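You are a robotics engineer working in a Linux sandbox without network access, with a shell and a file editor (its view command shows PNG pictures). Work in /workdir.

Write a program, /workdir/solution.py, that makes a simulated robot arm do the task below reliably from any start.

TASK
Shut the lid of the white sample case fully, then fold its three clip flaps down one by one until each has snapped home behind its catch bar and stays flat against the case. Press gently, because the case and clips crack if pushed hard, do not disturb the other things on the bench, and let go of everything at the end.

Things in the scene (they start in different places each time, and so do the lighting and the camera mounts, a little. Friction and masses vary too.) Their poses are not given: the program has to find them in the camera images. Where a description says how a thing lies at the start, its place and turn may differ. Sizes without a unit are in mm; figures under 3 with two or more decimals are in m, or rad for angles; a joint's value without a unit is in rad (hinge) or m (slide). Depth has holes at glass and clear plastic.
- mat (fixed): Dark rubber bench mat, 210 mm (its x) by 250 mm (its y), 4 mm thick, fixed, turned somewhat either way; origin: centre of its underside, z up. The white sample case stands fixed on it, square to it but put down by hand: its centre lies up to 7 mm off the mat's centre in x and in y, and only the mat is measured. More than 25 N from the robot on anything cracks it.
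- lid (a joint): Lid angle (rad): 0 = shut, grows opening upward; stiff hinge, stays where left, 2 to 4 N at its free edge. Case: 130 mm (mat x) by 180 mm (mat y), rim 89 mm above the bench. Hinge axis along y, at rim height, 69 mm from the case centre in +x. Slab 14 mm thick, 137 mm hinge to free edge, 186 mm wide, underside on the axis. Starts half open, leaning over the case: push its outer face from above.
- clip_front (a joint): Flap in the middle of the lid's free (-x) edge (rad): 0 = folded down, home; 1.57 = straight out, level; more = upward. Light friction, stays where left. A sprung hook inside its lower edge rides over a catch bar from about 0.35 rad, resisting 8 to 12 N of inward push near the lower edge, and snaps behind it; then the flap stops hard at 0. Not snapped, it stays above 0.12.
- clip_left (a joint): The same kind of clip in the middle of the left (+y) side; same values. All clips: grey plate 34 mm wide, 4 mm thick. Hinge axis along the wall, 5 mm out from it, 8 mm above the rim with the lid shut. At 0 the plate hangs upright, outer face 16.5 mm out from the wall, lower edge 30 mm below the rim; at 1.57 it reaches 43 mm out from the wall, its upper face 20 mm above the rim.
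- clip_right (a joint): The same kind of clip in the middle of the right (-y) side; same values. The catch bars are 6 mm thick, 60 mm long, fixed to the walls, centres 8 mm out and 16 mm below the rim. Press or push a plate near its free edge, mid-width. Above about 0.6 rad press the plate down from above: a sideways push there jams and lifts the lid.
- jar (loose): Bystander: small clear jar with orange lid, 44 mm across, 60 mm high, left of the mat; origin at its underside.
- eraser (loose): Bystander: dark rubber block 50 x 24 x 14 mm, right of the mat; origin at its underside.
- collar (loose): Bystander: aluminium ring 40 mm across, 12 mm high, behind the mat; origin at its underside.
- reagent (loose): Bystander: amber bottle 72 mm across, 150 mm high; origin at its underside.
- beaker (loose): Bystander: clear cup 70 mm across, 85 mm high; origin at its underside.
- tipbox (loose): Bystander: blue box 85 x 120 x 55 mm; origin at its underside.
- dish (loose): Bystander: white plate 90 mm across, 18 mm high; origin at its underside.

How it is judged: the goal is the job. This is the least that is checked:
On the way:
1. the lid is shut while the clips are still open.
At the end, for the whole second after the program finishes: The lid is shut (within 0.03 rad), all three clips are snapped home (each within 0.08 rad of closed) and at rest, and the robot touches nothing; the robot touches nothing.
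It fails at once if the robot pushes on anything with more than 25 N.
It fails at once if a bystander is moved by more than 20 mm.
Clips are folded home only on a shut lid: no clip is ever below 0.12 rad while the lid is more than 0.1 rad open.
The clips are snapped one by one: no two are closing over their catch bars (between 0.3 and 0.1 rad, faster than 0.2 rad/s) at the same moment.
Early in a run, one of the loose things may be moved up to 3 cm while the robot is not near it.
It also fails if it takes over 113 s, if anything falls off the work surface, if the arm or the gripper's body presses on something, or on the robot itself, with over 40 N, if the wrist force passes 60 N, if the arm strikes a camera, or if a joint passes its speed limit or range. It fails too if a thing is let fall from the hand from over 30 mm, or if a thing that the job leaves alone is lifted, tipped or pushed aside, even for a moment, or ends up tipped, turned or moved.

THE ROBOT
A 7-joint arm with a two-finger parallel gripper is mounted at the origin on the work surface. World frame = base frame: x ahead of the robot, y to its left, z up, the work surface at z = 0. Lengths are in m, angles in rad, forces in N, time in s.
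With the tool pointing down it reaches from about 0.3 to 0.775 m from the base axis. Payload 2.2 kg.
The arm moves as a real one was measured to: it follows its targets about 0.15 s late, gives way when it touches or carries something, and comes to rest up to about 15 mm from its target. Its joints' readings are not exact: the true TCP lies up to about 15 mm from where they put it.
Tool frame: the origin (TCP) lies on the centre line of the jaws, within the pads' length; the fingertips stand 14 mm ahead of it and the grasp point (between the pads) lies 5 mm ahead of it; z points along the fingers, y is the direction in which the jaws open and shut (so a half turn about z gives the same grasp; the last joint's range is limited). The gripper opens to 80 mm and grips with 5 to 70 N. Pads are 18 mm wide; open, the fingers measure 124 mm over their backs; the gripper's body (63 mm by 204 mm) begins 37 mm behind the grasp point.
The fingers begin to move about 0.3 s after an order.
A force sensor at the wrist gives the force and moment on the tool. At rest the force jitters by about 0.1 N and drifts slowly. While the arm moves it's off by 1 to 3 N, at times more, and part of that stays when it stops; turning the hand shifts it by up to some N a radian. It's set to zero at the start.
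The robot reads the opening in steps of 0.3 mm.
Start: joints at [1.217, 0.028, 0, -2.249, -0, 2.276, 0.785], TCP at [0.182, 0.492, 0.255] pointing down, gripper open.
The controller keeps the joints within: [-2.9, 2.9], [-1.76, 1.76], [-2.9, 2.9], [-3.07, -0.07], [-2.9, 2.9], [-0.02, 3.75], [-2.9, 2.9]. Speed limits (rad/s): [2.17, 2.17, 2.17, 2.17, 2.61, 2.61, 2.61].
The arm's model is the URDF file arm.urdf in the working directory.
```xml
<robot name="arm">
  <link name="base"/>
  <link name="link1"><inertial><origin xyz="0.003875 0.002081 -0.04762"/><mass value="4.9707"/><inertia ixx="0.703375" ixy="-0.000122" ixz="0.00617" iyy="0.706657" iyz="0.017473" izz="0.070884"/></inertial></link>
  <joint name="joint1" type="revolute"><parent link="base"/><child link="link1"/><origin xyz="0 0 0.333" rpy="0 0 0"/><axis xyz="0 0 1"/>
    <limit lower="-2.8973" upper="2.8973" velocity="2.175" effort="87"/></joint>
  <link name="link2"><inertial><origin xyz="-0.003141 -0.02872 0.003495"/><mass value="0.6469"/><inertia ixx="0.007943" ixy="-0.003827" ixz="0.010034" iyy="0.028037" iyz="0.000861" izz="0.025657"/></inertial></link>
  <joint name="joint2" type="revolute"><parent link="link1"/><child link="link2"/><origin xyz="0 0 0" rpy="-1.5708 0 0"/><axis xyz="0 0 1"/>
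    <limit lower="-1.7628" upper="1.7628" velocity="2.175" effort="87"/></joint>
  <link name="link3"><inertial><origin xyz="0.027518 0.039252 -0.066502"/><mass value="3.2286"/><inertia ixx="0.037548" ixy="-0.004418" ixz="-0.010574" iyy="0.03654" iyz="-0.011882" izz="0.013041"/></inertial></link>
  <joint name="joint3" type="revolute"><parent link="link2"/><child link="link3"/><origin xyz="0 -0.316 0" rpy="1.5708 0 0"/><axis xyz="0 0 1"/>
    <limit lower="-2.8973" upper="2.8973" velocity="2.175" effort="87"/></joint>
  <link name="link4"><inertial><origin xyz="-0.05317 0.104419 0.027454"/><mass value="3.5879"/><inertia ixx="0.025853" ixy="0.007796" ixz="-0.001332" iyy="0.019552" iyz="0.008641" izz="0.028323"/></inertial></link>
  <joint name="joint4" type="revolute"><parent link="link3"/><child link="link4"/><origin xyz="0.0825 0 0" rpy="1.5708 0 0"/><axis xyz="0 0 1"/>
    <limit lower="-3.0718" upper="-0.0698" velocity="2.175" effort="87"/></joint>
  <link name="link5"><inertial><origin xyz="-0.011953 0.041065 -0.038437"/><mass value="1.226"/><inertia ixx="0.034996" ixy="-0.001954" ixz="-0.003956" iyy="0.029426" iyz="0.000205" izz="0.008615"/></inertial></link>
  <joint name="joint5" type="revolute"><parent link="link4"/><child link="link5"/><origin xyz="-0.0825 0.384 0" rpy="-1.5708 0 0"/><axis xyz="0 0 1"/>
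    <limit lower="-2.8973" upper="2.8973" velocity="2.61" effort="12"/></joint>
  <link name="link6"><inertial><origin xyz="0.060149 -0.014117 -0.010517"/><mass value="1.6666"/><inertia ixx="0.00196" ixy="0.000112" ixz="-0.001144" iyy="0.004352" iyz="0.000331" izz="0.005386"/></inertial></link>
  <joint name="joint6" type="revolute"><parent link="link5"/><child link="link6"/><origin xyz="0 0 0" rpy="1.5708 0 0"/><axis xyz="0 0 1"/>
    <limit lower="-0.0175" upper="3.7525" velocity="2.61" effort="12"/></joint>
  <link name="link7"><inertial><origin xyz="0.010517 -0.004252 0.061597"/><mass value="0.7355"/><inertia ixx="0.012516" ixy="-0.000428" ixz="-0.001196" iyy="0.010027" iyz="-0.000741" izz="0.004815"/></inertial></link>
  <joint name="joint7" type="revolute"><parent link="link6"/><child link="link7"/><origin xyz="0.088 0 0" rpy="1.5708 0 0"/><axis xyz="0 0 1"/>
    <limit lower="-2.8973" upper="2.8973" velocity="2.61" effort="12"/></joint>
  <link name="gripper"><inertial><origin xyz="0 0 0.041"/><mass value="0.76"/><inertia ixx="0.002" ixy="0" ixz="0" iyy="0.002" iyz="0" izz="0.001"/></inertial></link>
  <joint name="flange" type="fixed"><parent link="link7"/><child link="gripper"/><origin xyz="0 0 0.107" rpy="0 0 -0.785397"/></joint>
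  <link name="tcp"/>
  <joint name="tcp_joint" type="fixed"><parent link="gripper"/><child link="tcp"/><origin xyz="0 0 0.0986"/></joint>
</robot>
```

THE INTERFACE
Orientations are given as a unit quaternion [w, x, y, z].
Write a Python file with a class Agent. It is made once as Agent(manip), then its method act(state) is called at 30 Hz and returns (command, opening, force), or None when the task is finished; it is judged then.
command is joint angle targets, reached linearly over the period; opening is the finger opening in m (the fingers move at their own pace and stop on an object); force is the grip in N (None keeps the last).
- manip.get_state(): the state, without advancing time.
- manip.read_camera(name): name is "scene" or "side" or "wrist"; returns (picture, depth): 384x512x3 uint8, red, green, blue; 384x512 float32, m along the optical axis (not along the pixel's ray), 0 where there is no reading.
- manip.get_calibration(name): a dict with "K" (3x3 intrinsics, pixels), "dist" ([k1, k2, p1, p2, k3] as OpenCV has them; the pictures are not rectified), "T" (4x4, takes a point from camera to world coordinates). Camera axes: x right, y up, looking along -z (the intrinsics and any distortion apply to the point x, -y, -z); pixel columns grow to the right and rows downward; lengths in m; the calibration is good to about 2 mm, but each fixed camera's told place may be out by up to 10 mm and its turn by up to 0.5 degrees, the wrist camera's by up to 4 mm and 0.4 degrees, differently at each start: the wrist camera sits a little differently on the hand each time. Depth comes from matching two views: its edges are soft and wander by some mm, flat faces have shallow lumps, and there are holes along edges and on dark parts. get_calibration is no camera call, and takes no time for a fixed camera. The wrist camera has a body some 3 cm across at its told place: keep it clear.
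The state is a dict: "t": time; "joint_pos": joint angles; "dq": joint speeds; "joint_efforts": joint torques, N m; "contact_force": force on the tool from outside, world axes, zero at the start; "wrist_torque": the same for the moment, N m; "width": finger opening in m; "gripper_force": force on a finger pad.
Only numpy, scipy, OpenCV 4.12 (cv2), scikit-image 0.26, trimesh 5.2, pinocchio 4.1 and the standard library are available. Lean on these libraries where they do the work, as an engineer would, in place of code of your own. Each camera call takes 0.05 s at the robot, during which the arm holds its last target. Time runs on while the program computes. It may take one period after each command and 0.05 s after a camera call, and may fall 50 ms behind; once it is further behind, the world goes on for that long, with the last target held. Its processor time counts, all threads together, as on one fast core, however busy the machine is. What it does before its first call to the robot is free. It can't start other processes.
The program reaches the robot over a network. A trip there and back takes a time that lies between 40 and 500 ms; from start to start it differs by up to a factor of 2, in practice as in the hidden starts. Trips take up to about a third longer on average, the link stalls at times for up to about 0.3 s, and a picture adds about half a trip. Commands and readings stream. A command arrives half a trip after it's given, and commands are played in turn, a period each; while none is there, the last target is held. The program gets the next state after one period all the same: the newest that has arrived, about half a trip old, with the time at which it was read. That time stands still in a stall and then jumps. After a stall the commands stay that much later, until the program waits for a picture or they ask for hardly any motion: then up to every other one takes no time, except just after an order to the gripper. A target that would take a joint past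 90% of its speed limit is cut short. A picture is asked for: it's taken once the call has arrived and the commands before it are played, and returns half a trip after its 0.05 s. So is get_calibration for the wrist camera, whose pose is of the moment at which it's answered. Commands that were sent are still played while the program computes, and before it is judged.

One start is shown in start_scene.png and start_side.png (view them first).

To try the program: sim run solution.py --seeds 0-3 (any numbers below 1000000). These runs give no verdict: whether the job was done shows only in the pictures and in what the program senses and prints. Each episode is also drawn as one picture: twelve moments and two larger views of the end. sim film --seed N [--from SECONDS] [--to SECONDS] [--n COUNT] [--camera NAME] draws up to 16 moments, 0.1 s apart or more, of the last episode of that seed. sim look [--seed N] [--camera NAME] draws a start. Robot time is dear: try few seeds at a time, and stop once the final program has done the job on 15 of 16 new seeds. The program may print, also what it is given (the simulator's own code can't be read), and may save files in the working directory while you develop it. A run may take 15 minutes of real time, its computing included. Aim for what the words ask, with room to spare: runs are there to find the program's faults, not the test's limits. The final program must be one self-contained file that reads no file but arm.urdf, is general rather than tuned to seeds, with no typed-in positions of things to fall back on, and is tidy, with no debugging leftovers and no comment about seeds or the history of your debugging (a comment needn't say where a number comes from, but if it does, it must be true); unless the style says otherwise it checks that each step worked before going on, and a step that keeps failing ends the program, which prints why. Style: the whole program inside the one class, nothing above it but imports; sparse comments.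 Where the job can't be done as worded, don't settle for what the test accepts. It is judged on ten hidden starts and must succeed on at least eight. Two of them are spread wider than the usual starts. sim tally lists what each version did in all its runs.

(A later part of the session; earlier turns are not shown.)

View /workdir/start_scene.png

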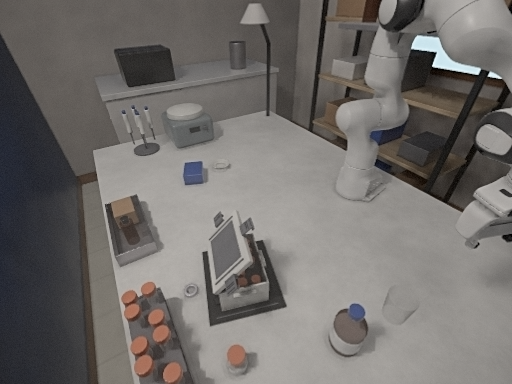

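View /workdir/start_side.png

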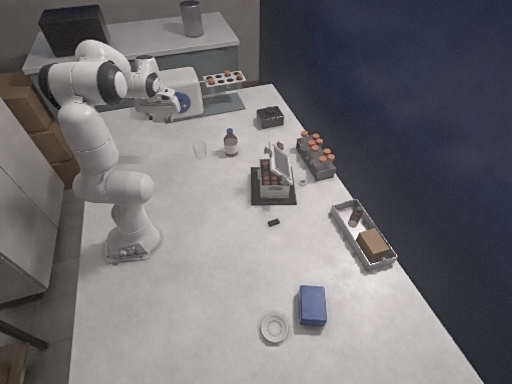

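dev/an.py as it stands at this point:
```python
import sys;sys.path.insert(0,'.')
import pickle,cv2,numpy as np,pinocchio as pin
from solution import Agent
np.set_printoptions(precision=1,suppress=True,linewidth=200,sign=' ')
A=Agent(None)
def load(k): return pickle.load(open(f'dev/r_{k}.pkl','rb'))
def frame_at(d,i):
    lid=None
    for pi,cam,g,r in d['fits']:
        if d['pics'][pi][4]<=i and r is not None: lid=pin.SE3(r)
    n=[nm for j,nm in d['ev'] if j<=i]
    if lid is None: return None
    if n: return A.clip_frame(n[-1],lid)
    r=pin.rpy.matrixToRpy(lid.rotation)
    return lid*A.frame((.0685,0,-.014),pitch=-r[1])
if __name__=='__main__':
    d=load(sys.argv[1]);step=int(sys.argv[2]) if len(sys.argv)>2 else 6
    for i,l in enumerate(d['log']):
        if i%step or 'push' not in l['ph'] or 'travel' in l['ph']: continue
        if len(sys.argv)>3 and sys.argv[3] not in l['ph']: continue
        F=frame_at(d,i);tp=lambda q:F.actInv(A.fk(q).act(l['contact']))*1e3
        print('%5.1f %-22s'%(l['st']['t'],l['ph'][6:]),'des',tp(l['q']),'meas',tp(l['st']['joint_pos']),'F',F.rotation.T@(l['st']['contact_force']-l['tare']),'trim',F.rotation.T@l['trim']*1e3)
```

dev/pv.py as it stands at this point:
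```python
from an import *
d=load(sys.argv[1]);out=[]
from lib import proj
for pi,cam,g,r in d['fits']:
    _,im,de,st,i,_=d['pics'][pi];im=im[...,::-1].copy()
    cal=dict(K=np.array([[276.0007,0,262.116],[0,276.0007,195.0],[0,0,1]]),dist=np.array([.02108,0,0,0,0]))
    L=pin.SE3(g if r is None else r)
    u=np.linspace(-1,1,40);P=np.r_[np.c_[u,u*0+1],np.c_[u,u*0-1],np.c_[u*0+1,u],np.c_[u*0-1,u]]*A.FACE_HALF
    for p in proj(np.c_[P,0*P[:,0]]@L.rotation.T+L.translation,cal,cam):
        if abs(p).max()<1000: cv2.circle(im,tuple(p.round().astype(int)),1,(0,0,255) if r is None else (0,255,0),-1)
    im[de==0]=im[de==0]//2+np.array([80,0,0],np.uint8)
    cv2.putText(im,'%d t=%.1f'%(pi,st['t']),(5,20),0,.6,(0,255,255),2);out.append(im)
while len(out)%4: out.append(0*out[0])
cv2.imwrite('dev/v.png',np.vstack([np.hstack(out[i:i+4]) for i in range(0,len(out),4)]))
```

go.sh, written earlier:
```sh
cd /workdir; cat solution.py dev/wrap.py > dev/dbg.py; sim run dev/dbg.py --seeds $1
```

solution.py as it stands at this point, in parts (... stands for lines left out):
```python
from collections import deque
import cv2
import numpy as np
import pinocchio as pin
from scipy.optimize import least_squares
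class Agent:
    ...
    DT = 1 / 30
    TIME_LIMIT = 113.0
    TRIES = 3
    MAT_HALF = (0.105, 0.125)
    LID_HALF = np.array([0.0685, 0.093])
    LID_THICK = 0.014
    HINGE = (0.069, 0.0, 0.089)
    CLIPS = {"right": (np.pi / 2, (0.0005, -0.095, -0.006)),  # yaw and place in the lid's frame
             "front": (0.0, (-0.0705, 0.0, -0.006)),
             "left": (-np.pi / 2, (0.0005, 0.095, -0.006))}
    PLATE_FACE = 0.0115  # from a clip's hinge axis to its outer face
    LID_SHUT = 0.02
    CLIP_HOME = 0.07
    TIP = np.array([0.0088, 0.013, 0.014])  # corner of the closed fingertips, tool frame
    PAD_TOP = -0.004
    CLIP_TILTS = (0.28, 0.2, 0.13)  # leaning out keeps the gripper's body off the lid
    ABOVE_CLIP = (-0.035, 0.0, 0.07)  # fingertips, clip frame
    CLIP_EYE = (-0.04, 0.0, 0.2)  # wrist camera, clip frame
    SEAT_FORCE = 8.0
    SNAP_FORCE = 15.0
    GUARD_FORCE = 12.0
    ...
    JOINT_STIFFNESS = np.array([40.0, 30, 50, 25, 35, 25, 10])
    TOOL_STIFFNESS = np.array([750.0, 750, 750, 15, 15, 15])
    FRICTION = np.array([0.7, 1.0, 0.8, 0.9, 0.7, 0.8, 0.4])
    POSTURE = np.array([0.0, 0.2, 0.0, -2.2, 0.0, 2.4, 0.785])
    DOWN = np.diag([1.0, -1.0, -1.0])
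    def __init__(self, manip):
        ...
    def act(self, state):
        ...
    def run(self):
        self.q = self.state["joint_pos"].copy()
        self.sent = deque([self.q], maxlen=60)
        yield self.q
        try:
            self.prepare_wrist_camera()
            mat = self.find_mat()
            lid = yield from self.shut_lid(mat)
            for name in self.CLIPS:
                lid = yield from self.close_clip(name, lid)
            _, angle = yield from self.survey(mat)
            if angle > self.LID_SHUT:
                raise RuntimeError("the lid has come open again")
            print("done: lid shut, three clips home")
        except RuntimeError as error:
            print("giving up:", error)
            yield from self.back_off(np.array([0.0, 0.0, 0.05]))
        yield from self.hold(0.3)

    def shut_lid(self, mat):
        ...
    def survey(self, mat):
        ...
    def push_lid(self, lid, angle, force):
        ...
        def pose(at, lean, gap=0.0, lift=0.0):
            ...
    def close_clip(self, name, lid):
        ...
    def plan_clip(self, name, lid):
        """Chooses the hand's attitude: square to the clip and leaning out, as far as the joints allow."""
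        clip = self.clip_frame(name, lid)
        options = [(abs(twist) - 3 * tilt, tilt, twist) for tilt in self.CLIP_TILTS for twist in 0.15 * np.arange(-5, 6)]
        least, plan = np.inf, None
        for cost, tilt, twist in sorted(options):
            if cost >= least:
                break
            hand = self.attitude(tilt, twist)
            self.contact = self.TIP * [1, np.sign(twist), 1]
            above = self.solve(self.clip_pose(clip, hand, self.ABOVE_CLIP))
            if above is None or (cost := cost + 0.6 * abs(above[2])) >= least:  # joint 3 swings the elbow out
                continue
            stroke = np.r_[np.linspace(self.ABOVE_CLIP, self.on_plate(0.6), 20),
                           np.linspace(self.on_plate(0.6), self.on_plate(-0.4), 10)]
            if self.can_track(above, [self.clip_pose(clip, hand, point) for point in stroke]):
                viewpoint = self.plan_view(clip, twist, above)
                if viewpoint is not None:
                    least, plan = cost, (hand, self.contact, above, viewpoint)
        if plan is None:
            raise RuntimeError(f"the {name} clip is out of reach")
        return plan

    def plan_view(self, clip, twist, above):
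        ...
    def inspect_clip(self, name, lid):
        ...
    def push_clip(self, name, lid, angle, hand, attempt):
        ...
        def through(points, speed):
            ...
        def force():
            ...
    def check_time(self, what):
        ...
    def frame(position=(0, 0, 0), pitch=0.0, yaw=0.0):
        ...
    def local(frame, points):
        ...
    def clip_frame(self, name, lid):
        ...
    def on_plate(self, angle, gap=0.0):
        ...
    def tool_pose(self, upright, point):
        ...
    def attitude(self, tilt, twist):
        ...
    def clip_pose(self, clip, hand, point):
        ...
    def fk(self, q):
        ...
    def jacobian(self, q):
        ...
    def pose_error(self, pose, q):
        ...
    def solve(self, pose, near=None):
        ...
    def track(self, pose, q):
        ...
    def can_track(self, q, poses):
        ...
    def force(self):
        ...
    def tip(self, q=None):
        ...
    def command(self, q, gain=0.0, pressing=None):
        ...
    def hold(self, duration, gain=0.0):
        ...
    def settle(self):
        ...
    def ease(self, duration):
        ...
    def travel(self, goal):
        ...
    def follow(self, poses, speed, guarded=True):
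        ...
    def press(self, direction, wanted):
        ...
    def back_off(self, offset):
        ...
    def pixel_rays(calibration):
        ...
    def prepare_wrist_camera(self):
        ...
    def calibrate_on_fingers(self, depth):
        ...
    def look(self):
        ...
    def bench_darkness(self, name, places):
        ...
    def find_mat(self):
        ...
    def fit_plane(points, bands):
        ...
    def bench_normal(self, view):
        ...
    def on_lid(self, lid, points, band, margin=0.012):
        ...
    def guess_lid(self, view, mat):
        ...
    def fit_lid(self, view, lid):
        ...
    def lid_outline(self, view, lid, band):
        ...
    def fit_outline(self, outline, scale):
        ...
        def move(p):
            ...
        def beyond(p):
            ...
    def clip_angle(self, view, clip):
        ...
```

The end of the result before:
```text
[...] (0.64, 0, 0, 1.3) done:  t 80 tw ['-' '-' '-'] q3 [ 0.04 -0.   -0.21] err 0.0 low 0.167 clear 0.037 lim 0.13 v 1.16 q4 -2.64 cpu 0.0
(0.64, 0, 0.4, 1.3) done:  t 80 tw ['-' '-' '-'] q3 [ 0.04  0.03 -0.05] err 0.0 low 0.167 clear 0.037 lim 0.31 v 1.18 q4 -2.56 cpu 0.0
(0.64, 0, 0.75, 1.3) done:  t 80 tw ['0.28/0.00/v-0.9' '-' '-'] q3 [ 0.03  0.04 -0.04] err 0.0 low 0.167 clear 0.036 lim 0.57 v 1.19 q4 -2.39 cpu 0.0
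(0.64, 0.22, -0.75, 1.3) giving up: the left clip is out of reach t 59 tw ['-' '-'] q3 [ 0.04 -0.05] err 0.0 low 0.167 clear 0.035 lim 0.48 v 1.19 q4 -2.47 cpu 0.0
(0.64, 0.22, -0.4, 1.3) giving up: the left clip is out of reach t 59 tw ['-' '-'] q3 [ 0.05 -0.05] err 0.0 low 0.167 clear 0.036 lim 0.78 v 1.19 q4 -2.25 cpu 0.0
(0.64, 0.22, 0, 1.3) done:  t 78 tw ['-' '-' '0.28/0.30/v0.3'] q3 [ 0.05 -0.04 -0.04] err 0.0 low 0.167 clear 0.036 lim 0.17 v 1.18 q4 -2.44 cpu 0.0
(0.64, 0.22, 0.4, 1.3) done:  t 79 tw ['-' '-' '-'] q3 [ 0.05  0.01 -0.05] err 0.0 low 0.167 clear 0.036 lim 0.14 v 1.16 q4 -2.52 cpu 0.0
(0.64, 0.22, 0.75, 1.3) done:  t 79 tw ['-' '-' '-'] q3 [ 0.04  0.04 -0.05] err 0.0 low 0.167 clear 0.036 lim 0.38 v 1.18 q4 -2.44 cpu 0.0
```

```bash
cd /workdir; python - <<'E'
s=open('solution.py').read()
s=s.replace('''        options = [(abs(twist) - 3 * tilt, tilt, twist) for tilt in self.CLIP_TILTS for twist in 0.15 * np.arange(-5, 6)]
''','''        options = [(twist ** 2 - tilt, tilt, twist) for tilt in self.CLIP_TILTS for twist in 0.15 * np.arange(-5, 6)]
''').replace("cost + 0.6 * abs(above[2])","cost + 0.2 * abs(above[2])")
open('solution.py','w').write(s)
E
OMP_NUM_THREADS=1 python dev/sweep.py | sed 's/lid shut, three clips home//;s/0.28\/0.00\/v-*0.0/-/g' | cut -c1-150 | awk 'NR<=60'; bash dev/go.sh 100; bash dev/go.sh 108
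```

```text
(0.45, -0.22, -0.75, 1.3) done:  t 83 tw ['-' '0.13/0.00/v-0.9' '0.28/0.30/v0.3'] q3 [ 0.01  0.01 -0.3 ] err 0.0 low 0.167 clear 0.037 lim 0.14 v 1.23
(0.45, -0.22, -0.4, 1.3) done:  t 83 tw ['-' '0.20/0.00/v0.9' '0.28/0.15/v0.2'] q3 [ 0.02 -0.01 -0.08] err 0.1 low 0.167 clear 0.037 lim 0.09 v 1.20 q
(0.45, -0.22, 0, 1.3) done:  t 82 tw ['-' '0.20/0.00/v-0.0' '-'] q3 [ 0.02 -0.03  0.  ] err 0.1 low 0.167 clear 0.037 lim 0.08 v 1.21 q4 -2.92 cpu 0.0
(0.45, -0.22, 0.4, 1.3) done:  t 80 tw ['-' '-' '-'] q3 [ 0.02 -0.02  0.05] err 0.1 low 0.167 clear 0.036 lim 0.20 v 1.20 q4 -2.79 cpu 0.0
(0.45, -0.22, 0.75, 1.3) done:  t 83 tw ['-' '-' '0.13/0.00/v-0.9'] q3 [0.01 0.01 0.02] err 0.1 low 0.167 clear 0.035 lim 0.20 v 1.23 q4 -2.87 cpu 0.1
(0.45, 0, -0.75, 1.3) done:  t 79 tw ['-' '-' '0.28/0.15/v0.2'] q3 [-0.06  0.07 -1.2 ] err 0.1 low 0.167 clear 0.036 lim 0.08 v 1.23 q4 -2.92 cpu 0.1
(0.45, 0, -0.4, 1.3) done:  t 82 tw ['-' '0.20/0.15/v-0.9' '0.28/0.15/v0.2'] q3 [-0.02 -0.73 -1.  ] err 0.0 low 0.167 clear 0.037 lim 0.15 v 1.23 q4 -
(0.45, 0, 0, 1.3) done:  t 83 tw ['-' '0.20/0.00/v-0.9' '0.28/0.30/v0.3'] q3 [ 0.01 -1.33 -0.01] err 0.0 low 0.167 clear 0.037 lim 0.11 v 1.24 q4 -2.9
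(0.45, 0, 0.4, 1.3) done:  t 83 tw ['-' '0.20/-0.15/v0.9' '0.28/0.15/v0.2'] q3 [0.02 0.73 0.01] err 0.0 low 0.167 clear 0.037 lim 0.11 v 1.24 q4 -2.92
(0.45, 0, 0.75, 1.3) done:  t 80 tw ['-' '-' '-'] q3 [ 0.02 -0.07  0.06] err 13.6 low 0.167 clear 0.036 lim 0.07 v 1.22 q4 -2.92 cpu 0.0
(0.45, 0.22, -0.75, 1.3) done:  t 83 tw ['0.13/0.00/v0.9' '-' '0.28/0.30/v0.9'] q3 [-0.02 -0.01 -1.57] err 0.1 low 0.167 clear 0.035 lim 0.09 v 1.31 q
(0.45, 0.22, -0.4, 1.3) done:  t 79 tw ['-' '-' '0.28/0.15/v0.2'] q3 [-0.05  0.02 -1.26] err 0.1 low 0.167 clear 0.036 lim 0.15 v 1.26 q4 -2.86 cpu 0.
(0.45, 0.22, 0, 1.3) done:  t 78 tw ['-' '0.20/0.00/v0.0' '0.28/0.15/v0.2'] q3 [-0.    0.03 -0.85] err 0.1 low 0.167 clear 0.037 lim 0.15 v 1.20 q4 -2
(0.45, 0.22, 0.4, 1.3) done:  t 81 tw ['-' '0.20/0.00/v-0.9' '0.28/0.30/v0.3'] q3 [ 0.02  0.01 -0.03] err 0.1 low 0.167 clear 0.037 lim 0.15 v 1.22 q4
(0.45, 0.22, 0.75, 1.3) done:  t 81 tw ['-' '0.13/0.00/v0.9' '0.28/0.00/v0.9'] q3 [ 0.03 -0.01 -0.09] err 0.0 low 0.167 clear 0.037 lim 0.08 v 1.18 q4
(0.5, -0.22, -0.75, 1.3) done:  t 80 tw ['-' '-' '0.28/0.30/v0.3'] q3 [ 0.02  0.03 -0.22] err 0.1 low 0.167 clear 0.037 lim 0.13 v 1.19 q4 -2.84 cpu 0
(0.5, -0.22, -0.4, 1.3) done:  t 81 tw ['-' '-' '0.28/0.15/v0.2'] q3 [ 0.03 -0.   -0.03] err 0.0 low 0.167 clear 0.037 lim 0.11 v 1.16 q4 -2.92 cpu 0.
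(0.5, -0.22, 0, 1.3) done:  t 81 tw ['-' '-' '-'] q3 [ 0.03 -0.03 -0.02] err 0.1 low 0.167 clear 0.037 lim 0.15 v 1.20 q4 -2.85 cpu 0.0
(0.5, -0.22, 0.4, 1.3) done:  t 81 tw ['-' '-' '-'] q3 [0.02 0.   0.01] err 0.0 low 0.167 clear 0.036 lim 0.34 v 1.21 q4 -2.64 cpu 0.0
(0.5, -0.22, 0.75, 1.3) done:  t 80 tw ['-' '-' '0.28/0.15/v0.1'] q3 [0.01 0.02 0.04] err 0.1 low 0.167 clear 0.035 lim 0.18 v 1.18 q4 -2.89 cpu 0.0
(0.5, 0, -0.75, 1.3) done:  t 79 tw ['-' '-' '0.28/0.15/v0.2'] q3 [-0.03  0.03 -1.13] err 0.0 low 0.167 clear 0.036 lim 0.15 v 1.21 q4 -2.79 cpu 0.1
(0.5, 0, -0.4, 1.3) done:  t 82 tw ['-' '0.20/0.15/v-0.9' '0.28/0.15/v0.2'] q3 [ 0.    0.03 -0.81] err 0.1 low 0.167 clear 0.037 lim 0.15 v 1.23 q4 -2
(0.5, 0, 0, 1.3) done:  t 82 tw ['-' '0.20/0.00/v-0.9' '0.28/0.15/v0.2'] q3 [ 0.02  0.   -0.24] err 0.0 low 0.167 clear 0.037 lim 0.12 v 1.22 q4 -2.90
(0.5, 0, 0.4, 1.3) done:  t 82 tw ['-' '0.20/-0.15/v0.9' '-'] q3 [ 0.02 -0.03 -0.  ] err 0.1 low 0.167 clear 0.037 lim 0.08 v 1.23 q4 -2.82 cpu 0.1
(0.5, 0, 0.75, 1.3) done:  t 80 tw ['-' '-' '-'] q3 [ 0.02 -0.03  0.03] err 0.0 low 0.167 clear 0.036 lim 0.17 v 1.21 q4 -2.81 cpu 0.0
(0.5, 0.22, -0.75, 1.3) done:  t 78 tw ['0.28/-0.15/v-0.1' '-' '0.28/0.45/v0.9'] q3 [-0.04 -0.02 -1.21] err 0.1 low 0.167 clear 0.035 lim 0.15 v 1.19 
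(0.5, 0.22, -0.4, 1.3) done:  t 79 tw ['-' '-' '0.28/0.15/v0.2'] q3 [-0.01 -0.   -1.23] err 0.0 low 0.167 clear 0.036 lim 0.15 v 1.21 q4 -2.70 cpu 0.1
(0.5, 0.22, 0, 1.3) done:  t 79 tw ['-' '-' '0.28/0.30/v0.3'] q3 [ 0.02  0.03 -0.35] err 0.1 low 0.167 clear 0.037 lim 0.15 v 1.20 q4 -2.80 cpu 0.1
(0.5, 0.22, 0.4, 1.3) done:  t 79 tw ['-' '-' '0.28/0.15/v0.2'] q3 [ 0.03  0.   -0.06] err 0.0 low 0.167 clear 0.037 lim 0.10 v 1.17 q4 -2.92 cpu 0.0
(0.5, 0.22, 0.75, 1.3) done:  t 79 tw ['-' '-' '-'] q3 [ 0.03 -0.03 -0.02] err 0.1 low 0.167 clear 0.037 lim 0.12 v 1.19 q4 -2.88 cpu 0.0
(0.55, -0.22, -0.75, 1.3) done:  t 80 tw ['-' '-' '0.28/0.30/v0.3'] q3 [ 0.04 -0.   -0.16] err 0.0 low 0.167 clear 0.037 lim 0.13 v 1.19 q4 -2.68 cpu 
(0.55, -0.22, -0.4, 1.3) done:  t 80 tw ['-' '-' '0.28/0.15/v0.2'] q3 [ 0.04  0.   -0.04] err 0.0 low 0.167 clear 0.037 lim 0.14 v 1.16 q4 -2.78 cpu 0
(0.55, -0.22, 0, 1.3) done:  t 81 tw ['-' '-' '-'] q3 [ 0.03  0.   -0.03] err 0.0 low 0.167 clear 0.037 lim 0.22 v 1.19 q4 -2.72 cpu 0.0
(0.55, -0.22, 0.4, 1.3) done:  t 81 tw ['-' '-' '-'] q3 [ 0.03  0.02 -0.02] err 0.0 low 0.167 clear 0.036 lim 0.47 v 1.21 q4 -2.52 cpu 0.0
(0.55, -0.22, 0.75, 1.3) done:  t 80 tw ['0.28/0.00/v-0.9' '-' '-'] q3 [0.02 0.03 0.01] err 0.0 low 0.167 clear 0.035 lim 0.36 v 1.20 q4 -2.71 cpu 0.0
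(0.55, 0, -0.75, 1.3) done:  t 80 tw ['-' '-' '0.28/0.15/v0.2'] q3 [-0.    0.   -1.12] err 0.0 low 0.167 clear 0.036 lim 0.15 v 1.21 q4 -2.65 cpu 0.1
(0.55, 0, -0.4, 1.3) done:  t 79 tw ['-' '-' '0.28/0.30/v0.3'] q3 [ 0.02  0.03 -0.31] err 0.1 low 0.167 clear 0.037 lim 0.14 v 1.20 q4 -2.80 cpu 0.0
(0.55, 0, 0, 1.3) done:  t 80 tw ['-' '-' '0.28/0.15/v0.2'] q3 [ 0.03  0.   -0.03] err 0.0 low 0.167 clear 0.037 lim 0.11 v 1.16 q4 -2.92 cpu 0.0
(0.55, 0, 0.4, 1.3) done:  t 80 tw ['-' '-' '-'] q3 [ 0.03 -0.03 -0.02] err 0.1 low 0.167 clear 0.037 lim 0.15 v 1.19 q4 -2.84 cpu 0.0
(0.55, 0, 0.75, 1.3) done:  t 80 tw ['-' '-' '-'] q3 [ 0.02 -0.    0.  ] err 0.0 low 0.167 clear 0.036 lim 0.32 v 1.20 q4 -2.66 cpu 0.0
(0.55, 0.22, -0.75, 1.3) done:  t 78 tw ['-' '-' '0.28/0.60/v0.9'] q3 [-0.01 -0.03 -0.9 ] err 0.0 low 0.167 clear 0.035 lim 0.15 v 1.20 q4 -2.75 cpu 0
(0.55, 0.22, -0.4, 1.3) done:  t 79 tw ['-' '-' '0.28/0.30/v0.3'] q3 [ 0.02 -0.02 -0.87] err 0.0 low 0.167 clear 0.036 lim 0.15 v 1.21 q4 -2.54 cpu 0.
(0.55, 0.22, 0, 1.3) done:  t 79 tw ['-' '-' '0.28/0.30/v0.3'] q3 [ 0.03 -0.   -0.17] err 0.0 low 0.167 clear 0.037 lim 0.13 v 1.20 q4 -2.68 cpu 0.0
(0.55, 0.22, 0.4, 1.3) done:  t 79 tw ['-' '-' '0.28/0.15/v0.2'] q3 [ 0.04 -0.   -0.04] err 0.0 low 0.167 clear 0.037 lim 0.17 v 1.16 q4 -2.79 cpu 0.0
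(0.55, 0.22, 0.75, 1.3) done:  t 79 tw ['-' '-' '-'] q3 [ 0.03  0.   -0.04] err 0.0 low 0.167 clear 0.037 lim 0.21 v 1.18 q4 -2.72 cpu 0.0
(0.6, -0.22, -0.75, 1.3) done:  t 80 tw ['-' '-' '0.28/0.30/v0.3'] q3 [ 0.04 -0.03 -0.1 ] err 0.0 low 0.167 clear 0.037 lim 0.13 v 1.19 q4 -2.53 cpu 0
(0.6, -0.22, -0.4, 1.3) done:  t 80 tw ['-' '-' '0.28/0.15/v0.2'] q3 [ 0.04 -0.   -0.04] err 0.0 low 0.167 clear 0.037 lim 0.17 v 1.16 q4 -2.63 cpu 0.
(0.6, -0.22, 0, 1.3) done:  t 80 tw ['-' '-' '-'] q3 [ 0.04  0.03 -0.05] err 0.0 low 0.167 clear 0.037 lim 0.28 v 1.18 q4 -2.58 cpu 0.0
(0.6, -0.22, 0.4, 1.3) done:  t 81 tw ['0.28/0.00/v-0.9' '-' '-'] q3 [ 0.03  0.04 -0.04] err 0.0 low 0.167 clear 0.036 lim 0.57 v 1.19 q4 -2.39 cpu 0.
(0.6, -0.22, 0.75, 1.3) done:  t 81 tw ['0.13/0.00/v-0.9' '-' '-'] q3 [ 0.01  0.05 -0.02] err 0.0 low 0.167 clear 0.034 lim 0.52 v 1.19 q4 -2.55 cpu 0
(0.6, 0, -0.75, 1.3) done:  t 80 tw ['-' '-' '0.28/0.30/v0.3'] q3 [ 0.02 -0.03 -0.82] err 0.0 low 0.167 clear 0.037 lim 0.15 v 1.20 q4 -2.50 cpu 0.1
(0.6, 0, -0.4, 1.3) done:  t 80 tw ['-' '-' '0.28/0.30/v0.3'] q3 [ 0.04 -0.01 -0.19] err 0.0 low 0.167 clear 0.037 lim 0.13 v 1.20 q4 -2.65 cpu 0.0
(0.6, 0, 0, 1.3) done:  t 80 tw ['-' '-' '0.28/0.15/v0.2'] q3 [ 0.04 -0.   -0.04] err 0.0 low 0.167 clear 0.037 lim 0.16 v 1.16 q4 -2.76 cpu 0.0
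(0.6, 0, 0.4, 1.3) done:  t 80 tw ['-' '-' '-'] q3 [ 0.03  0.01 -0.04] err 0.0 low 0.167 clear 0.037 lim 0.24 v 1.19 q4 -2.69 cpu 0.0
(0.6, 0, 0.75, 1.3) done:  t 80 tw ['-' '-' '-'] q3 [ 0.03  0.03 -0.02] err 0.0 low 0.167 clear 0.037 lim 0.47 v 1.20 q4 -2.51 cpu 0.0
(0.6, 0.22, -0.75, 1.3) done:  t 79 tw ['-' '-' '0.13/0.60/v1.5'] q3 [ 0.02 -0.05 -0.96] err 0.0 low 0.167 clear 0.035 lim 0.15 v 1.19 q4 -2.60 cpu 0.
(0.6, 0.22, -0.4, 1.3) done:  t 78 tw ['-' '-' '0.28/0.45/v0.9'] q3 [ 0.04 -0.04 -0.44] err 0.0 low 0.167 clear 0.036 lim 0.15 v 1.19 q4 -2.38 cpu 0.1
(0.6, 0.22, 0, 1.3) done:  t 78 tw ['-' '-' '0.28/0.30/v0.3'] q3 [ 0.05 -0.03 -0.04] err 0.0 low 0.167 clear 0.037 lim 0.14 v 1.19 q4 -2.55 cpu 0.0
(0.6, 0.22, 0.4, 1.3) done:  t 79 tw ['-' '-' '-'] q3 [ 0.04  0.   -0.12] err 0.0 low 0.167 clear 0.037 lim 0.12 v 1.16 q4 -2.64 cpu 0.0
(0.6, 0.22, 0.75, 1.3) done:  t 79 tw ['-' '-' '-'] q3 [ 0.04  0.03 -0.04] err 0.0 low 0.167 clear 0.037 lim 0.31 v 1.18 q4 -2.57 cpu 0.0
seed 100: ran (75.4 s, 1.38 s of it while the program computed)
  peaks (forces smoothed over 0.04 s; joint_speed as a share of its limit): {'wrist_N': 7.99, 'joint_speed': 0.49}
  printed:
    lid at 0.634 rad
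      survey t=5.3 [653.   18.8 149.6] [-0.008  0.607 -0.545] angle 0.634
    lid at 0.005 rad
      survey t=17.3 [637.3  27.4 110.3] [-0.007 -0.022 -0.542] angle 0.005
      plan right t=17.3 tilt 0.28 twist 0.00 viewturn -0.0 [-0.24  0.23  0.04 -2.2   0.42  2.51 -0.78]
    right clip at 1.364 rad
    right clip at -0.007 rad
      plan front t=34.8 tilt 0.28 twist 0.00 viewturn 0.0 [ 0.22  0.15 -0.04 -2.39 -0.5   2.71  1.94]
    front clip at 1.516 rad
    front clip at -0.013 rad
      plan left t=52.4 tilt 0.28 twist 0.30 viewturn 0.3 [ 0.57  0.96 -0.52 -1.05  0.21  1.76  2.75]
    left clip at 1.522 rad
    left clip at -0.026 rad
    lid at 0.005 rad
      survey t=73.5 [637.4  27.9 110.4] [-0.008 -0.023 -0.543] angle 0.005
    done: lid shut, three clips home
    key 82715 lag 11 mount [ 76.7  10.8 -78.1]
seed 100 drawn, picture: /workdir/pics/film_8_100.png
1 run
seed 108: ran (76.88 s, 1.31 s of it while the program computed)
  peaks (forces smoothed over 0.04 s; joint_speed as a share of its limit): {'wrist_N': 8.23, 'joint_speed': 0.44}
  printed:
    lid at 1.060 rad
      survey t=5.4 [636.6 -88.2 167.3] [-0.044  1.041 -0.041] angle 1.060
    lid at 0.003 rad
      survey t=19.7 [593.2 -89.6 110.5] [-0.023 -0.016 -0.002] angle 0.003
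      plan right t=19.7 tilt 0.28 twist 0.00 viewturn -0.0 [-0.46  0.47  0.04 -1.78  0.27  2.14 -1.37]
    right clip at 1.310 rad
    right clip at 0.000 rad
      plan front t=37.6 tilt 0.28 twist 0.00 viewturn 0.0 [-0.17 -0.01 -0.   -2.66  0.12  2.94  0.5 ]
    front clip at 1.724 rad
    front clip at -0.007 rad
      plan left t=54.0 tilt 0.28 twist 0.00 viewturn 0.0 [ 0.31  0.34 -0.15 -2.02 -0.33  2.3   2.75]
    left clip at 1.430 rad
    left clip at -0.006 rad
    lid at 0.003 rad
      survey t=75.0 [593.7 -89.4 110.5] [-0.021 -0.016 -0.001] angle 0.003
    done: lid shut, three clips home
    key 80643 lag 11 mount [ 77.2  10.9 -80.6]
seed 108 drawn, picture: /workdir/pics/film_9_108.png
1 run
```

```bash
cd /workdir; python dev/an.py 82715 6 press | cut -c1-110; python dev/an.py 80643 8 lid | cut -c1-140; python dev/pv.py 82715
```

View /workdir/dev/v.png

```bash
cd /workdir; sim film --seed 108 --from 6.5 --to 15 --n 12 --camera side
```

```text
 10.9 lid/press              des [-109.1   -0.    18.1] meas [-110.9    0.4   20.1] F [-0.4  0.4  1.3] trim [-
 11.2 lid/press              des [-109.    -0.    16.5] meas [-111.    -0.    18.9] F [-0.2  0.7  0.9] trim [-
 11.3 lid/press              des [-109.    -0.    14.7] meas [-111.    -0.7   18.5] F [ 0.1  0.6  0.8] trim [-
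 11.5 lid/press              des [-108.9   -0.    13. ] meas [-111.2   -1.1   17.8] F [-0.1  1.   1. ] trim [-
 11.8 lid/press              des [-108.9   -0.    11.3] meas [-111.4   -1.3   15.9] F [-0.2  0.7  1. ] trim [-
 11.9 lid/press              des [-108.8   -0.     9.6] meas [-111.5   -1.4   13.9] F [-0.3  0.3  1. ] trim [-
 12.2 lid/press              des [-108.8   -0.     7.9] meas [-111.4   -1.5   12.2] F [-0.5 -0.1  1.3] trim [-
 12.3 lid/press              des [-108.7    0.     6.5] meas [-111.3   -1.5   10.8] F [-2.1 -0.7  3.4] trim [-
 12.6 lid/press              des [-108.7    0.     5.7] meas [-111.3   -1.5   10.8] F [-1.9 -0.7  4.1] trim [ 
 12.7 lid/press              des [-108.7    0.     4.8] meas [-111.3   -1.5   10.8] F [-2.  -0.7  4.5] trim [ 
 12.9 lid/press              des [-108.7    0.     4.1] meas [-111.3   -1.5   10.8] F [-2.4 -0.8  5.4] trim [ 
 13.1 lid/press              des [-108.7    0.     3.6] meas [-111.4   -1.5   10.7] F [-2.5 -1.   6.1] trim [ 
 13.3 lid/press              des [-108.7    0.     3.2] meas [-111.4   -1.5   10.7] F [-2.9 -1.1  6.6] trim [ 
 13.6 lid/press              des [-108.7    0.     3. ] meas [-111.3   -1.5   10.7] F [-3.  -1.2  7. ] trim [ 
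 27.5 clip/press             des [-24.4   0.  -24.9] meas [-26.2  -0.3 -22.8] F [-0.3  0.2  0.2] trim [ 1.4 -2
 27.7 clip/press             des [-22.5   0.  -26.1] meas [-25.1  -0.4 -24.3] F [-0.   0.   0.2] trim [ 1.3 -2
 27.9 clip/press             des [-20.7   0.  -27.2] meas [-24.1  -0.4 -25.1] F [-0.2  0.2  0.4] trim [ 1.3 -2
 28.1 clip/press             des [-18.8   0.  -28.4] meas [-22.7  -0.3 -26.3] F [-1.  -0.2  0.1] trim [ 1.3 -2
 28.3 clip/press             des [-16.9   0.  -29.6] meas [-21.6  -0.4 -27.2] F [-2.1  0.6  1.8] trim [ 1.4 -2
 28.5 clip/press             des [-15.1   0.  -30.8] meas [-21.2  -0.3 -27.5] F [-3.2  0.4  2. ] trim [ 1.4 -2
 28.7 clip/press             des [-13.2   0.  -31.9] meas [-20.5  -0.3 -28. ] F [-4.4  0.8  2.9] trim [ 1.4 -2
 28.9 clip/press             des [-11.4   0.  -33.1] meas [-19.6  -0.3 -28.7] F [-4.8  0.5  3.2] trim [ 1.5 -2
 29.1 clip/press             des [ -9.5   0.  -34.3] meas [-17.8  -0.2 -29.9] F [-3.7  0.7  2. ] trim [ 1.5 -2
 29.3 clip/press             des [ -7.8   0.  -35.3] meas [-11.1   0.4 -32.6] F [-1.8 -0.6  1.4] trim [ 1.5 -2
 29.5 clip/press             des [ -7.3   0.  -35.6] meas [-10.9   0.  -33. ] F [-3.5  1.7  2.9] trim [ 1.5 -2
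 29.7 clip/press             des [ -6.6   0.  -36.1] meas [-10.9   0.1 -33. ] F [-3.8  1.6  3.2] trim [ 1.5 -2
 29.9 clip/press             des [ -6.1   0.  -36.4] meas [-10.8   0.1 -33.1] F [-4.1  1.5  3.4] trim [ 1.5 -2
 30.1 clip/press             des [ -5.6   0.  -36.7] meas [-10.8   0.1 -33.1] F [-4.6  1.3  3.9] trim [ 1.4 -2
 30.3 clip/press             des [ -5.2   0.  -36.9] meas [-10.7   0.1 -33.1] F [-5.   1.4  4.2] trim [ 1.4 -2
 30.5 clip/press             des [ -5.    0.  -37.1] meas [-10.6   0.1 -33.1] F [-5.4  1.5  4.4] trim [ 1.4 -2
 45.8 clip/press             des [-24.1  -0.  -25.1] meas [-26.1  -0.3 -23.4] F [-0.1 -0.1  0.4] trim [ 1.1  1
 46.0 clip/press             des [-22.2  -0.  -26.3] meas [-24.9  -0.2 -24.9] F [-0.1 -0.1  0.5] trim [ 1.1  1
 46.2 clip/press             des [-20.4  -0.  -27.4] meas [-24.2  -0.2 -25.4] F [-0.6 -0.3  0.2] trim [ 1.1  1
 46.4 clip/press             des [-18.5  -0.  -28.6] meas [-23.   -0.2 -26.4] F [-1.9 -0.3  1.7] trim [ 1.1  1
 46.6 clip/press             des [-16.6  -0.  -29.8] meas [-22.5  -0.3 -26.8] F [-3.2  0.   2. ] trim [ 1.2  2
 46.8 clip/press             des [-14.8  -0.  -30.9] meas [-21.7  -0.4 -27.4] F [-4.2 -0.3  2.7] trim [ 1.2  2
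 47.0 clip/press             des [-12.9  -0.  -32.1] meas [-20.4  -0.4 -28.4] F [-4.4 -0.   2.5] trim [ 1.3  2
 47.2 clip/press             des [-11.   -0.  -33.3] meas [-17.4  -0.5 -30.2] F [-0.5  0.8 -0.3] trim [ 1.3  2
 47.4 clip/press             des [-10.  -0. -34.] meas [-13.1  -0.5 -31.5] F [-3.2 -1.5  2.2] trim [ 1.3  2.2 
 47.6 clip/press             des [ -9.3  -0.  -34.4] meas [-13.   -0.7 -31.6] F [-4.1 -0.8  3.3] trim [ 1.3  2
 47.8 clip/press             des [ -8.9  -0.  -34.7] meas [-12.9  -0.7 -31.6] F [-4.6 -1.1  3.7] trim [ 1.2  2
 48.0 clip/press             des [ -8.5  -0.  -34.9] meas [-12.8  -0.7 -31.6] F [-5.1 -1.2  4.1] trim [ 1.2  2
 48.2 clip/press             des [ -8.3  -0.  -35. ] meas [-12.8  -0.7 -31.7] F [-5.6 -1.3  4.5] trim [ 1.2  2
 62.6 clip/press             des [-23.2   0.  -25.7] meas [-24.9   1.3 -23.9] F [-0.2 -0.4 -0. ] trim [-3.4  1
 62.8 clip/press             des [-21.3   0.  -26.9] meas [-24.5   1.5 -24.9] F [-0.4 -0.1  0.4] trim [-3.4  1
 63.0 clip/press             des [-19.4   0.  -28. ] meas [-23.6   1.8 -26.4] F [-0.2 -0.5  0. ] trim [-3.3  0
 63.1 clip/press             des [-17.6   0.  -29.2] meas [-22.4   2.2 -28.2] F [-0.9 -0.6  1.3] trim [-3.3  0
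 63.4 clip/press             des [-15.7   0.  -30.4] meas [-22.1   2.2 -28.4] F [-2.1 -0.8  1.2] trim [-3.1  0
 63.6 clip/press             des [-13.8   0.  -31.5] meas [-21.7   2.2 -28.7] F [-2.7 -0.2  1.8] trim [-3.   0
 63.8 clip/press             des [-12.    0.  -32.7] meas [-21.3   2.1 -29.1] F [-3.8 -0.2  2.3] trim [-2.9 -0
 64.0 clip/press             des [-10.1   0.  -33.9] meas [-20.6   2.1 -29.6] F [-4.5  0.4  2.7] trim [-2.8 -0
 64.2 clip/press             des [ -8.2   0.  -35. ] meas [-19.4   2.  -30.6] F [-4.5  0.6  2.5] trim [-2.7 -0
 64.4 clip/press             des [ -6.4   0.  -36.2] meas [-14.9   1.  -33.9] F [-0.6  0.3 -0.5] trim [-2.5 -0
 64.6 clip/press             des [ -5.    0.  -37.1] meas [-12.3   0.1 -36.1] F [-2.1 -0.  -0.5] trim [-2.3 -0
 64.8 clip/press             des [ -4.    0.  -37.7] meas [-12.    0.3 -36.3] F [-3.8 -0.1  0.7] trim [-2.1 -0
 65.0 clip/press             des [ -3.2   0.  -38.2] meas [-11.9   0.2 -36.3] F [-4.8 -0.   0.7] trim [-1.9 -0
 65.2 clip/press             des [ -2.6   0.  -38.6] meas [-11.9   0.2 -36.3] F [-5.5  0.   1.1] trim [-1.7 -1
 65.4 clip/press             des [ -2.1   0.  -38.9] meas [-11.8   0.3 -36.4] F [-6.1 -0.1  1. ] trim [-1.5 -1
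 65.6 clip/press             des [ -1.7   0.  -39.1] meas [-11.7   0.3 -36.4] F [-6.6 -0.1  1.2] trim [-1.3 -1
 65.8 clip/press             des [ -1.4   0.  -39.4] meas [-11.7   0.3 -36.4] F [-7.  -0.1  1.1] trim [-1.2 -1
 66.0 clip/press             des [ -1.1   0.  -39.5] meas [-11.7   0.3 -36.4] F [-7.5 -0.1  0.9] trim [-1.  -1
  6.9 lid/settle             des [-14.5   0.  180.7] meas [-14.8   1.3 175.5] F [ 1.1  0.1 -1. ] trim [ 0.4 -0.3  1.5]
  7.1 lid/settle             des [-14.5   0.  180.7] meas [-12.    0.7 176.5] F [-0.4  0.5  0.4] trim [ 0.  -0.6  3.2]
  7.4 lid/settle             des [-14.5   0.  180.7] meas [-11.8   0.5 179.2] F [-0.1  0.   0.1] trim [-0.7 -0.8  3.7]
  7.7 lid/follow             des [-14.7  -0.  175.1] meas [-12.    0.3 179.6] F [-0.1 -0.2 -0. ] trim [-1.2 -0.8  4. ]
  7.9 lid/follow             des [-15.4   0.  161. ] meas [-12.5   0.2 178.9] F [ 0.1 -0.3  0.6] trim [-1.7 -0.9  4.2]
  8.2 lid/follow             des [-16.4   0.  142.4] meas [-14.4   0.2 167.4] F [-0.  -0.   0.3] trim [-2.  -0.9  4. ]
  8.5 lid/follow             des [-17.3   0.  123.3] meas [-15.9   0.2 150.4] F [-0.2  0.3  0.5] trim [-2.1 -1.   4. ]
  8.7 lid/follow             des [-25.8   0.  112.4] meas [-17.7   0.2 130.2] F [-0.  -0.2  0.5] trim [-2.  -1.   3.9]
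  9.0 lid/follow             des [-32.8  -0.  108.3] meas [-19.7  -0.2 113.2] F [ 0.3 -0.4  0.1] trim [-1.9 -1.   4. ]
  9.3 lid/follow             des [-34.   -0.  107.6] meas [-28.1  -1.  108.4] F [-0.6  0.2  0.3] trim [-2.6 -0.8  4.4]
  9.5 lid/follow             des [-37.6  -0.  105.4] meas [-32.9  -0.6 108.7] F [ 0.2 -0.   0.2] trim [-2.9 -0.7  4.3]
  9.8 lid/follow             des [-43.6   0.  101.9] meas [-35.5  -0.3 106.6] F [ 0.1 -0.5  0.1] trim [-3.  -0.6  4.2]
 10.1 lid/follow             des [-51.9   0.   98. ] meas [-40.2  -0.3 103.1] F [ 0.  -0.3  0. ] trim [-3.1 -0.5  4.2]
 10.3 lid/follow             des [-61.3   0.   92.4] meas [-45.5  -1.1  98.9] F [ 1.3  1.1  2. ] trim [-3.5 -0.4  4.4]
 10.6 lid/follow             des [-71.    0.   85.2] meas [-52.8  -1.   95.6] F [ 2.1  1.7  1.6] trim [-4.6 -0.2  4.3]
 10.9 lid/follow             des [-80.3   0.   76.5] meas [-64.2  -0.8  88.9] F [ 1.6  1.8  2.4] trim [-5.4  0.   4. ]
 11.1 lid/follow             des [-88.6   0.   66.6] meas [-75.3  -1.2  80.3] F [ 1.5  1.4  1.8] trim [-5.9  0.2  3.9]
 11.4 lid/follow             des [-95.6   0.   56.2] meas [-85.6  -1.2  70.1] F [ 1.2  1.2  0.8] trim [-6.   0.5  4. ]
 11.7 lid/follow             des [-100.9    0.    46. ] meas [-94.4  -1.   59. ] F [ 1.5  0.9  1.3] trim [-5.8  0.7  4.1]
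 11.9 lid/follow             des [-104.7   -0.    36.6] meas [-101.1   -1.    48.5] F [ 0.8  0.1  1.1] trim [-5.5  0.9  4.4]
 12.2 lid/follow             des [-107.1   -0.    28.8] meas [-105.8   -0.9   38.7] F [ 0.1  0.3  0.5] trim [-5.   1.2  4.7]
 12.5 lid/follow             des [-108.4   -0.    23.3] meas [-109.    -0.8   30.5] F [ 0.1  0.1  0.3] trim [-4.4  1.3  4.9]
 12.7 lid/follow             des [-108.9   -0.    20.8] meas [-110.7   -0.6   24.5] F [-0.   0.3  0.7] trim [-3.8  1.5  5.1]
 13.0 lid/press              des [-108.9    0.    18.9] meas [-111.6   -0.4   20.8] F [-0.4 -0.1  0.5] trim [-3.4  1.6  5.1]
 13.3 lid/press              des [-108.9    0.    16.5] meas [-111.7   -0.5   20.1] F [ 0.1 -0.2  0.6] trim [-2.9  1.6  5.1]
 13.5 lid/press              des [-108.8    0.    14.2] meas [-111.9   -0.4   19.2] F [-0.2 -0.2  0.7] trim [-2.5  1.7  5.1]
 13.8 lid/press              des [-108.8    0.    11.9] meas [-112.2   -0.3   16.3] F [-0.6 -0.2  0.7] trim [-1.9  1.8  5.1]
 14.1 lid/press              des [-108.7    0.     9.6] meas [-112.1   -0.3   14. ] F [-0.5 -0.3  0.9] trim [-1.4  1.8  5.1]
 14.3 lid/press              des [-108.7    0.     7.3] meas [-111.9   -0.2   11.8] F [-0.6 -0.2  1. ] trim [-0.9  1.9  5.1]
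 14.6 lid/press              des [-108.6    0.     5.1] meas [-111.7   -0.1    9.5] F [-0.8 -0.4  0.8] trim [-0.4  1.9  5.2]
 14.9 lid/press              des [-108.6   -0.     3.3] meas [-111.7   -0.1    8.1] F [-2.6  0.   4.9] trim [ 0.1  1.9  5.2]
 15.1 lid/press              des [-108.6    0.     2.1] meas [-111.7   -0.1    8.1] F [-2.6  0.1  4.2] trim [ 0.5  1.9  5.2]
 15.4 lid/press              des [-108.6   -0.     1.1] meas [-111.7   -0.1    8.1] F [-2.8 -0.   5.3] trim [ 1.   1.9  5.2]
 15.7 lid/press              des [-108.6   -0.     0.4] meas [-111.7   -0.1    8.1] F [-3.2 -0.1  6.3] trim [ 1.5  1.9  5.2]
 15.9 lid/press              des [-108.5   -0.     0. ] meas [-111.7   -0.1    8.1] F [-3.7 -0.   6.9] trim [ 2.   2.   5.2]
 16.2 lid/back_off/follow    des [-108.9   -0.     4.3] meas [-111.7   -0.1    8. ] F [-3.9 -0.1  7.3] trim [ 2.   2.   5.2]
 16.5 lid/back_off/follow    des [-109.9   -0.    16.5] meas [-111.6   -0.1    8.2] F [-3.6 -0.1  4.6] trim [ 2.   2.   5.2]
 16.7 lid/back_off/follow    des [-111.1   -0.    31.5] meas [-109.1    0.2   11.5] F [-0.5 -0.5 -0.3] trim [ 2.   2.   5.2]
 17.0 lid/back_off/follow    des [-112.1   -0.1   43.8] meas [-106.4   -0.5   26.4] F [ 0.4  0.1  0. ] trim [ 2.   2.   5.2]
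 17.3 lid/back_off           des [-112.4   -0.1   48. ] meas [-107.1   -0.6   41.4] F [-0.4 -0.4 -0.1] trim [ 2.   2.   5.2]
 17.5 lid/back_off           des [-112.4   -0.1   48. ] meas [-107.9   -0.6   49.4] F [ 0.2 -0.2  0.5] trim [ 2.   2.   5.2]
Traceback (most recent call last):
  File "/workdir/dev/pv.py", line 8, in <module>
    u=np.linspace(-1,1,40);P=np.r_[np.c_[u,u*0+1],np.c_[u,u*0-1],np.c_[u*0+1,u],np.c_[u*0-1,u]]*A.FACE_HALF
                                                                                                ^^^^^^^^^^^
AttributeError: 'Agent' object has no attribute 'FACE_HALF'. Did you mean: 'MAT_HALF'?
```

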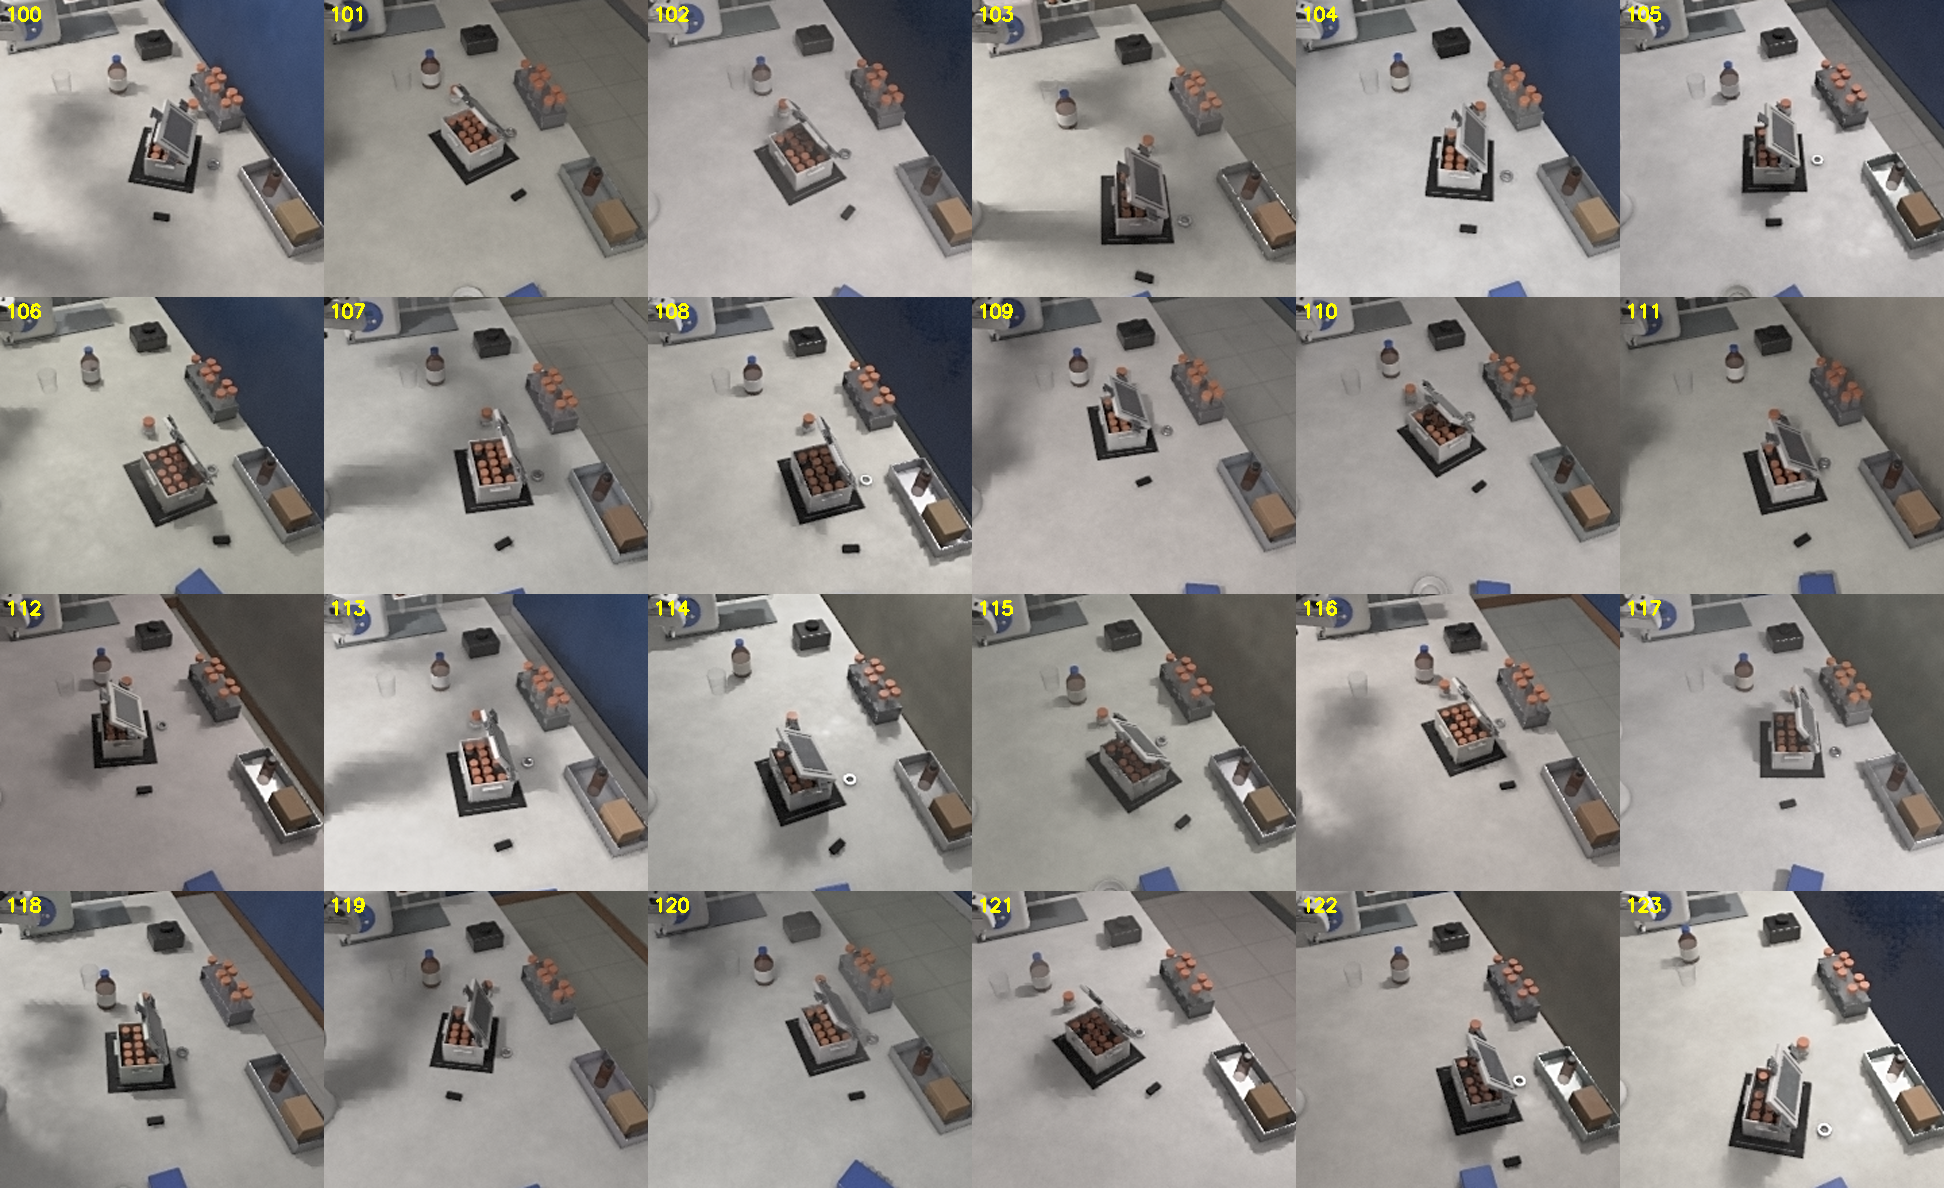

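```text
picture: /workdir/pics/part_0_108.png
```

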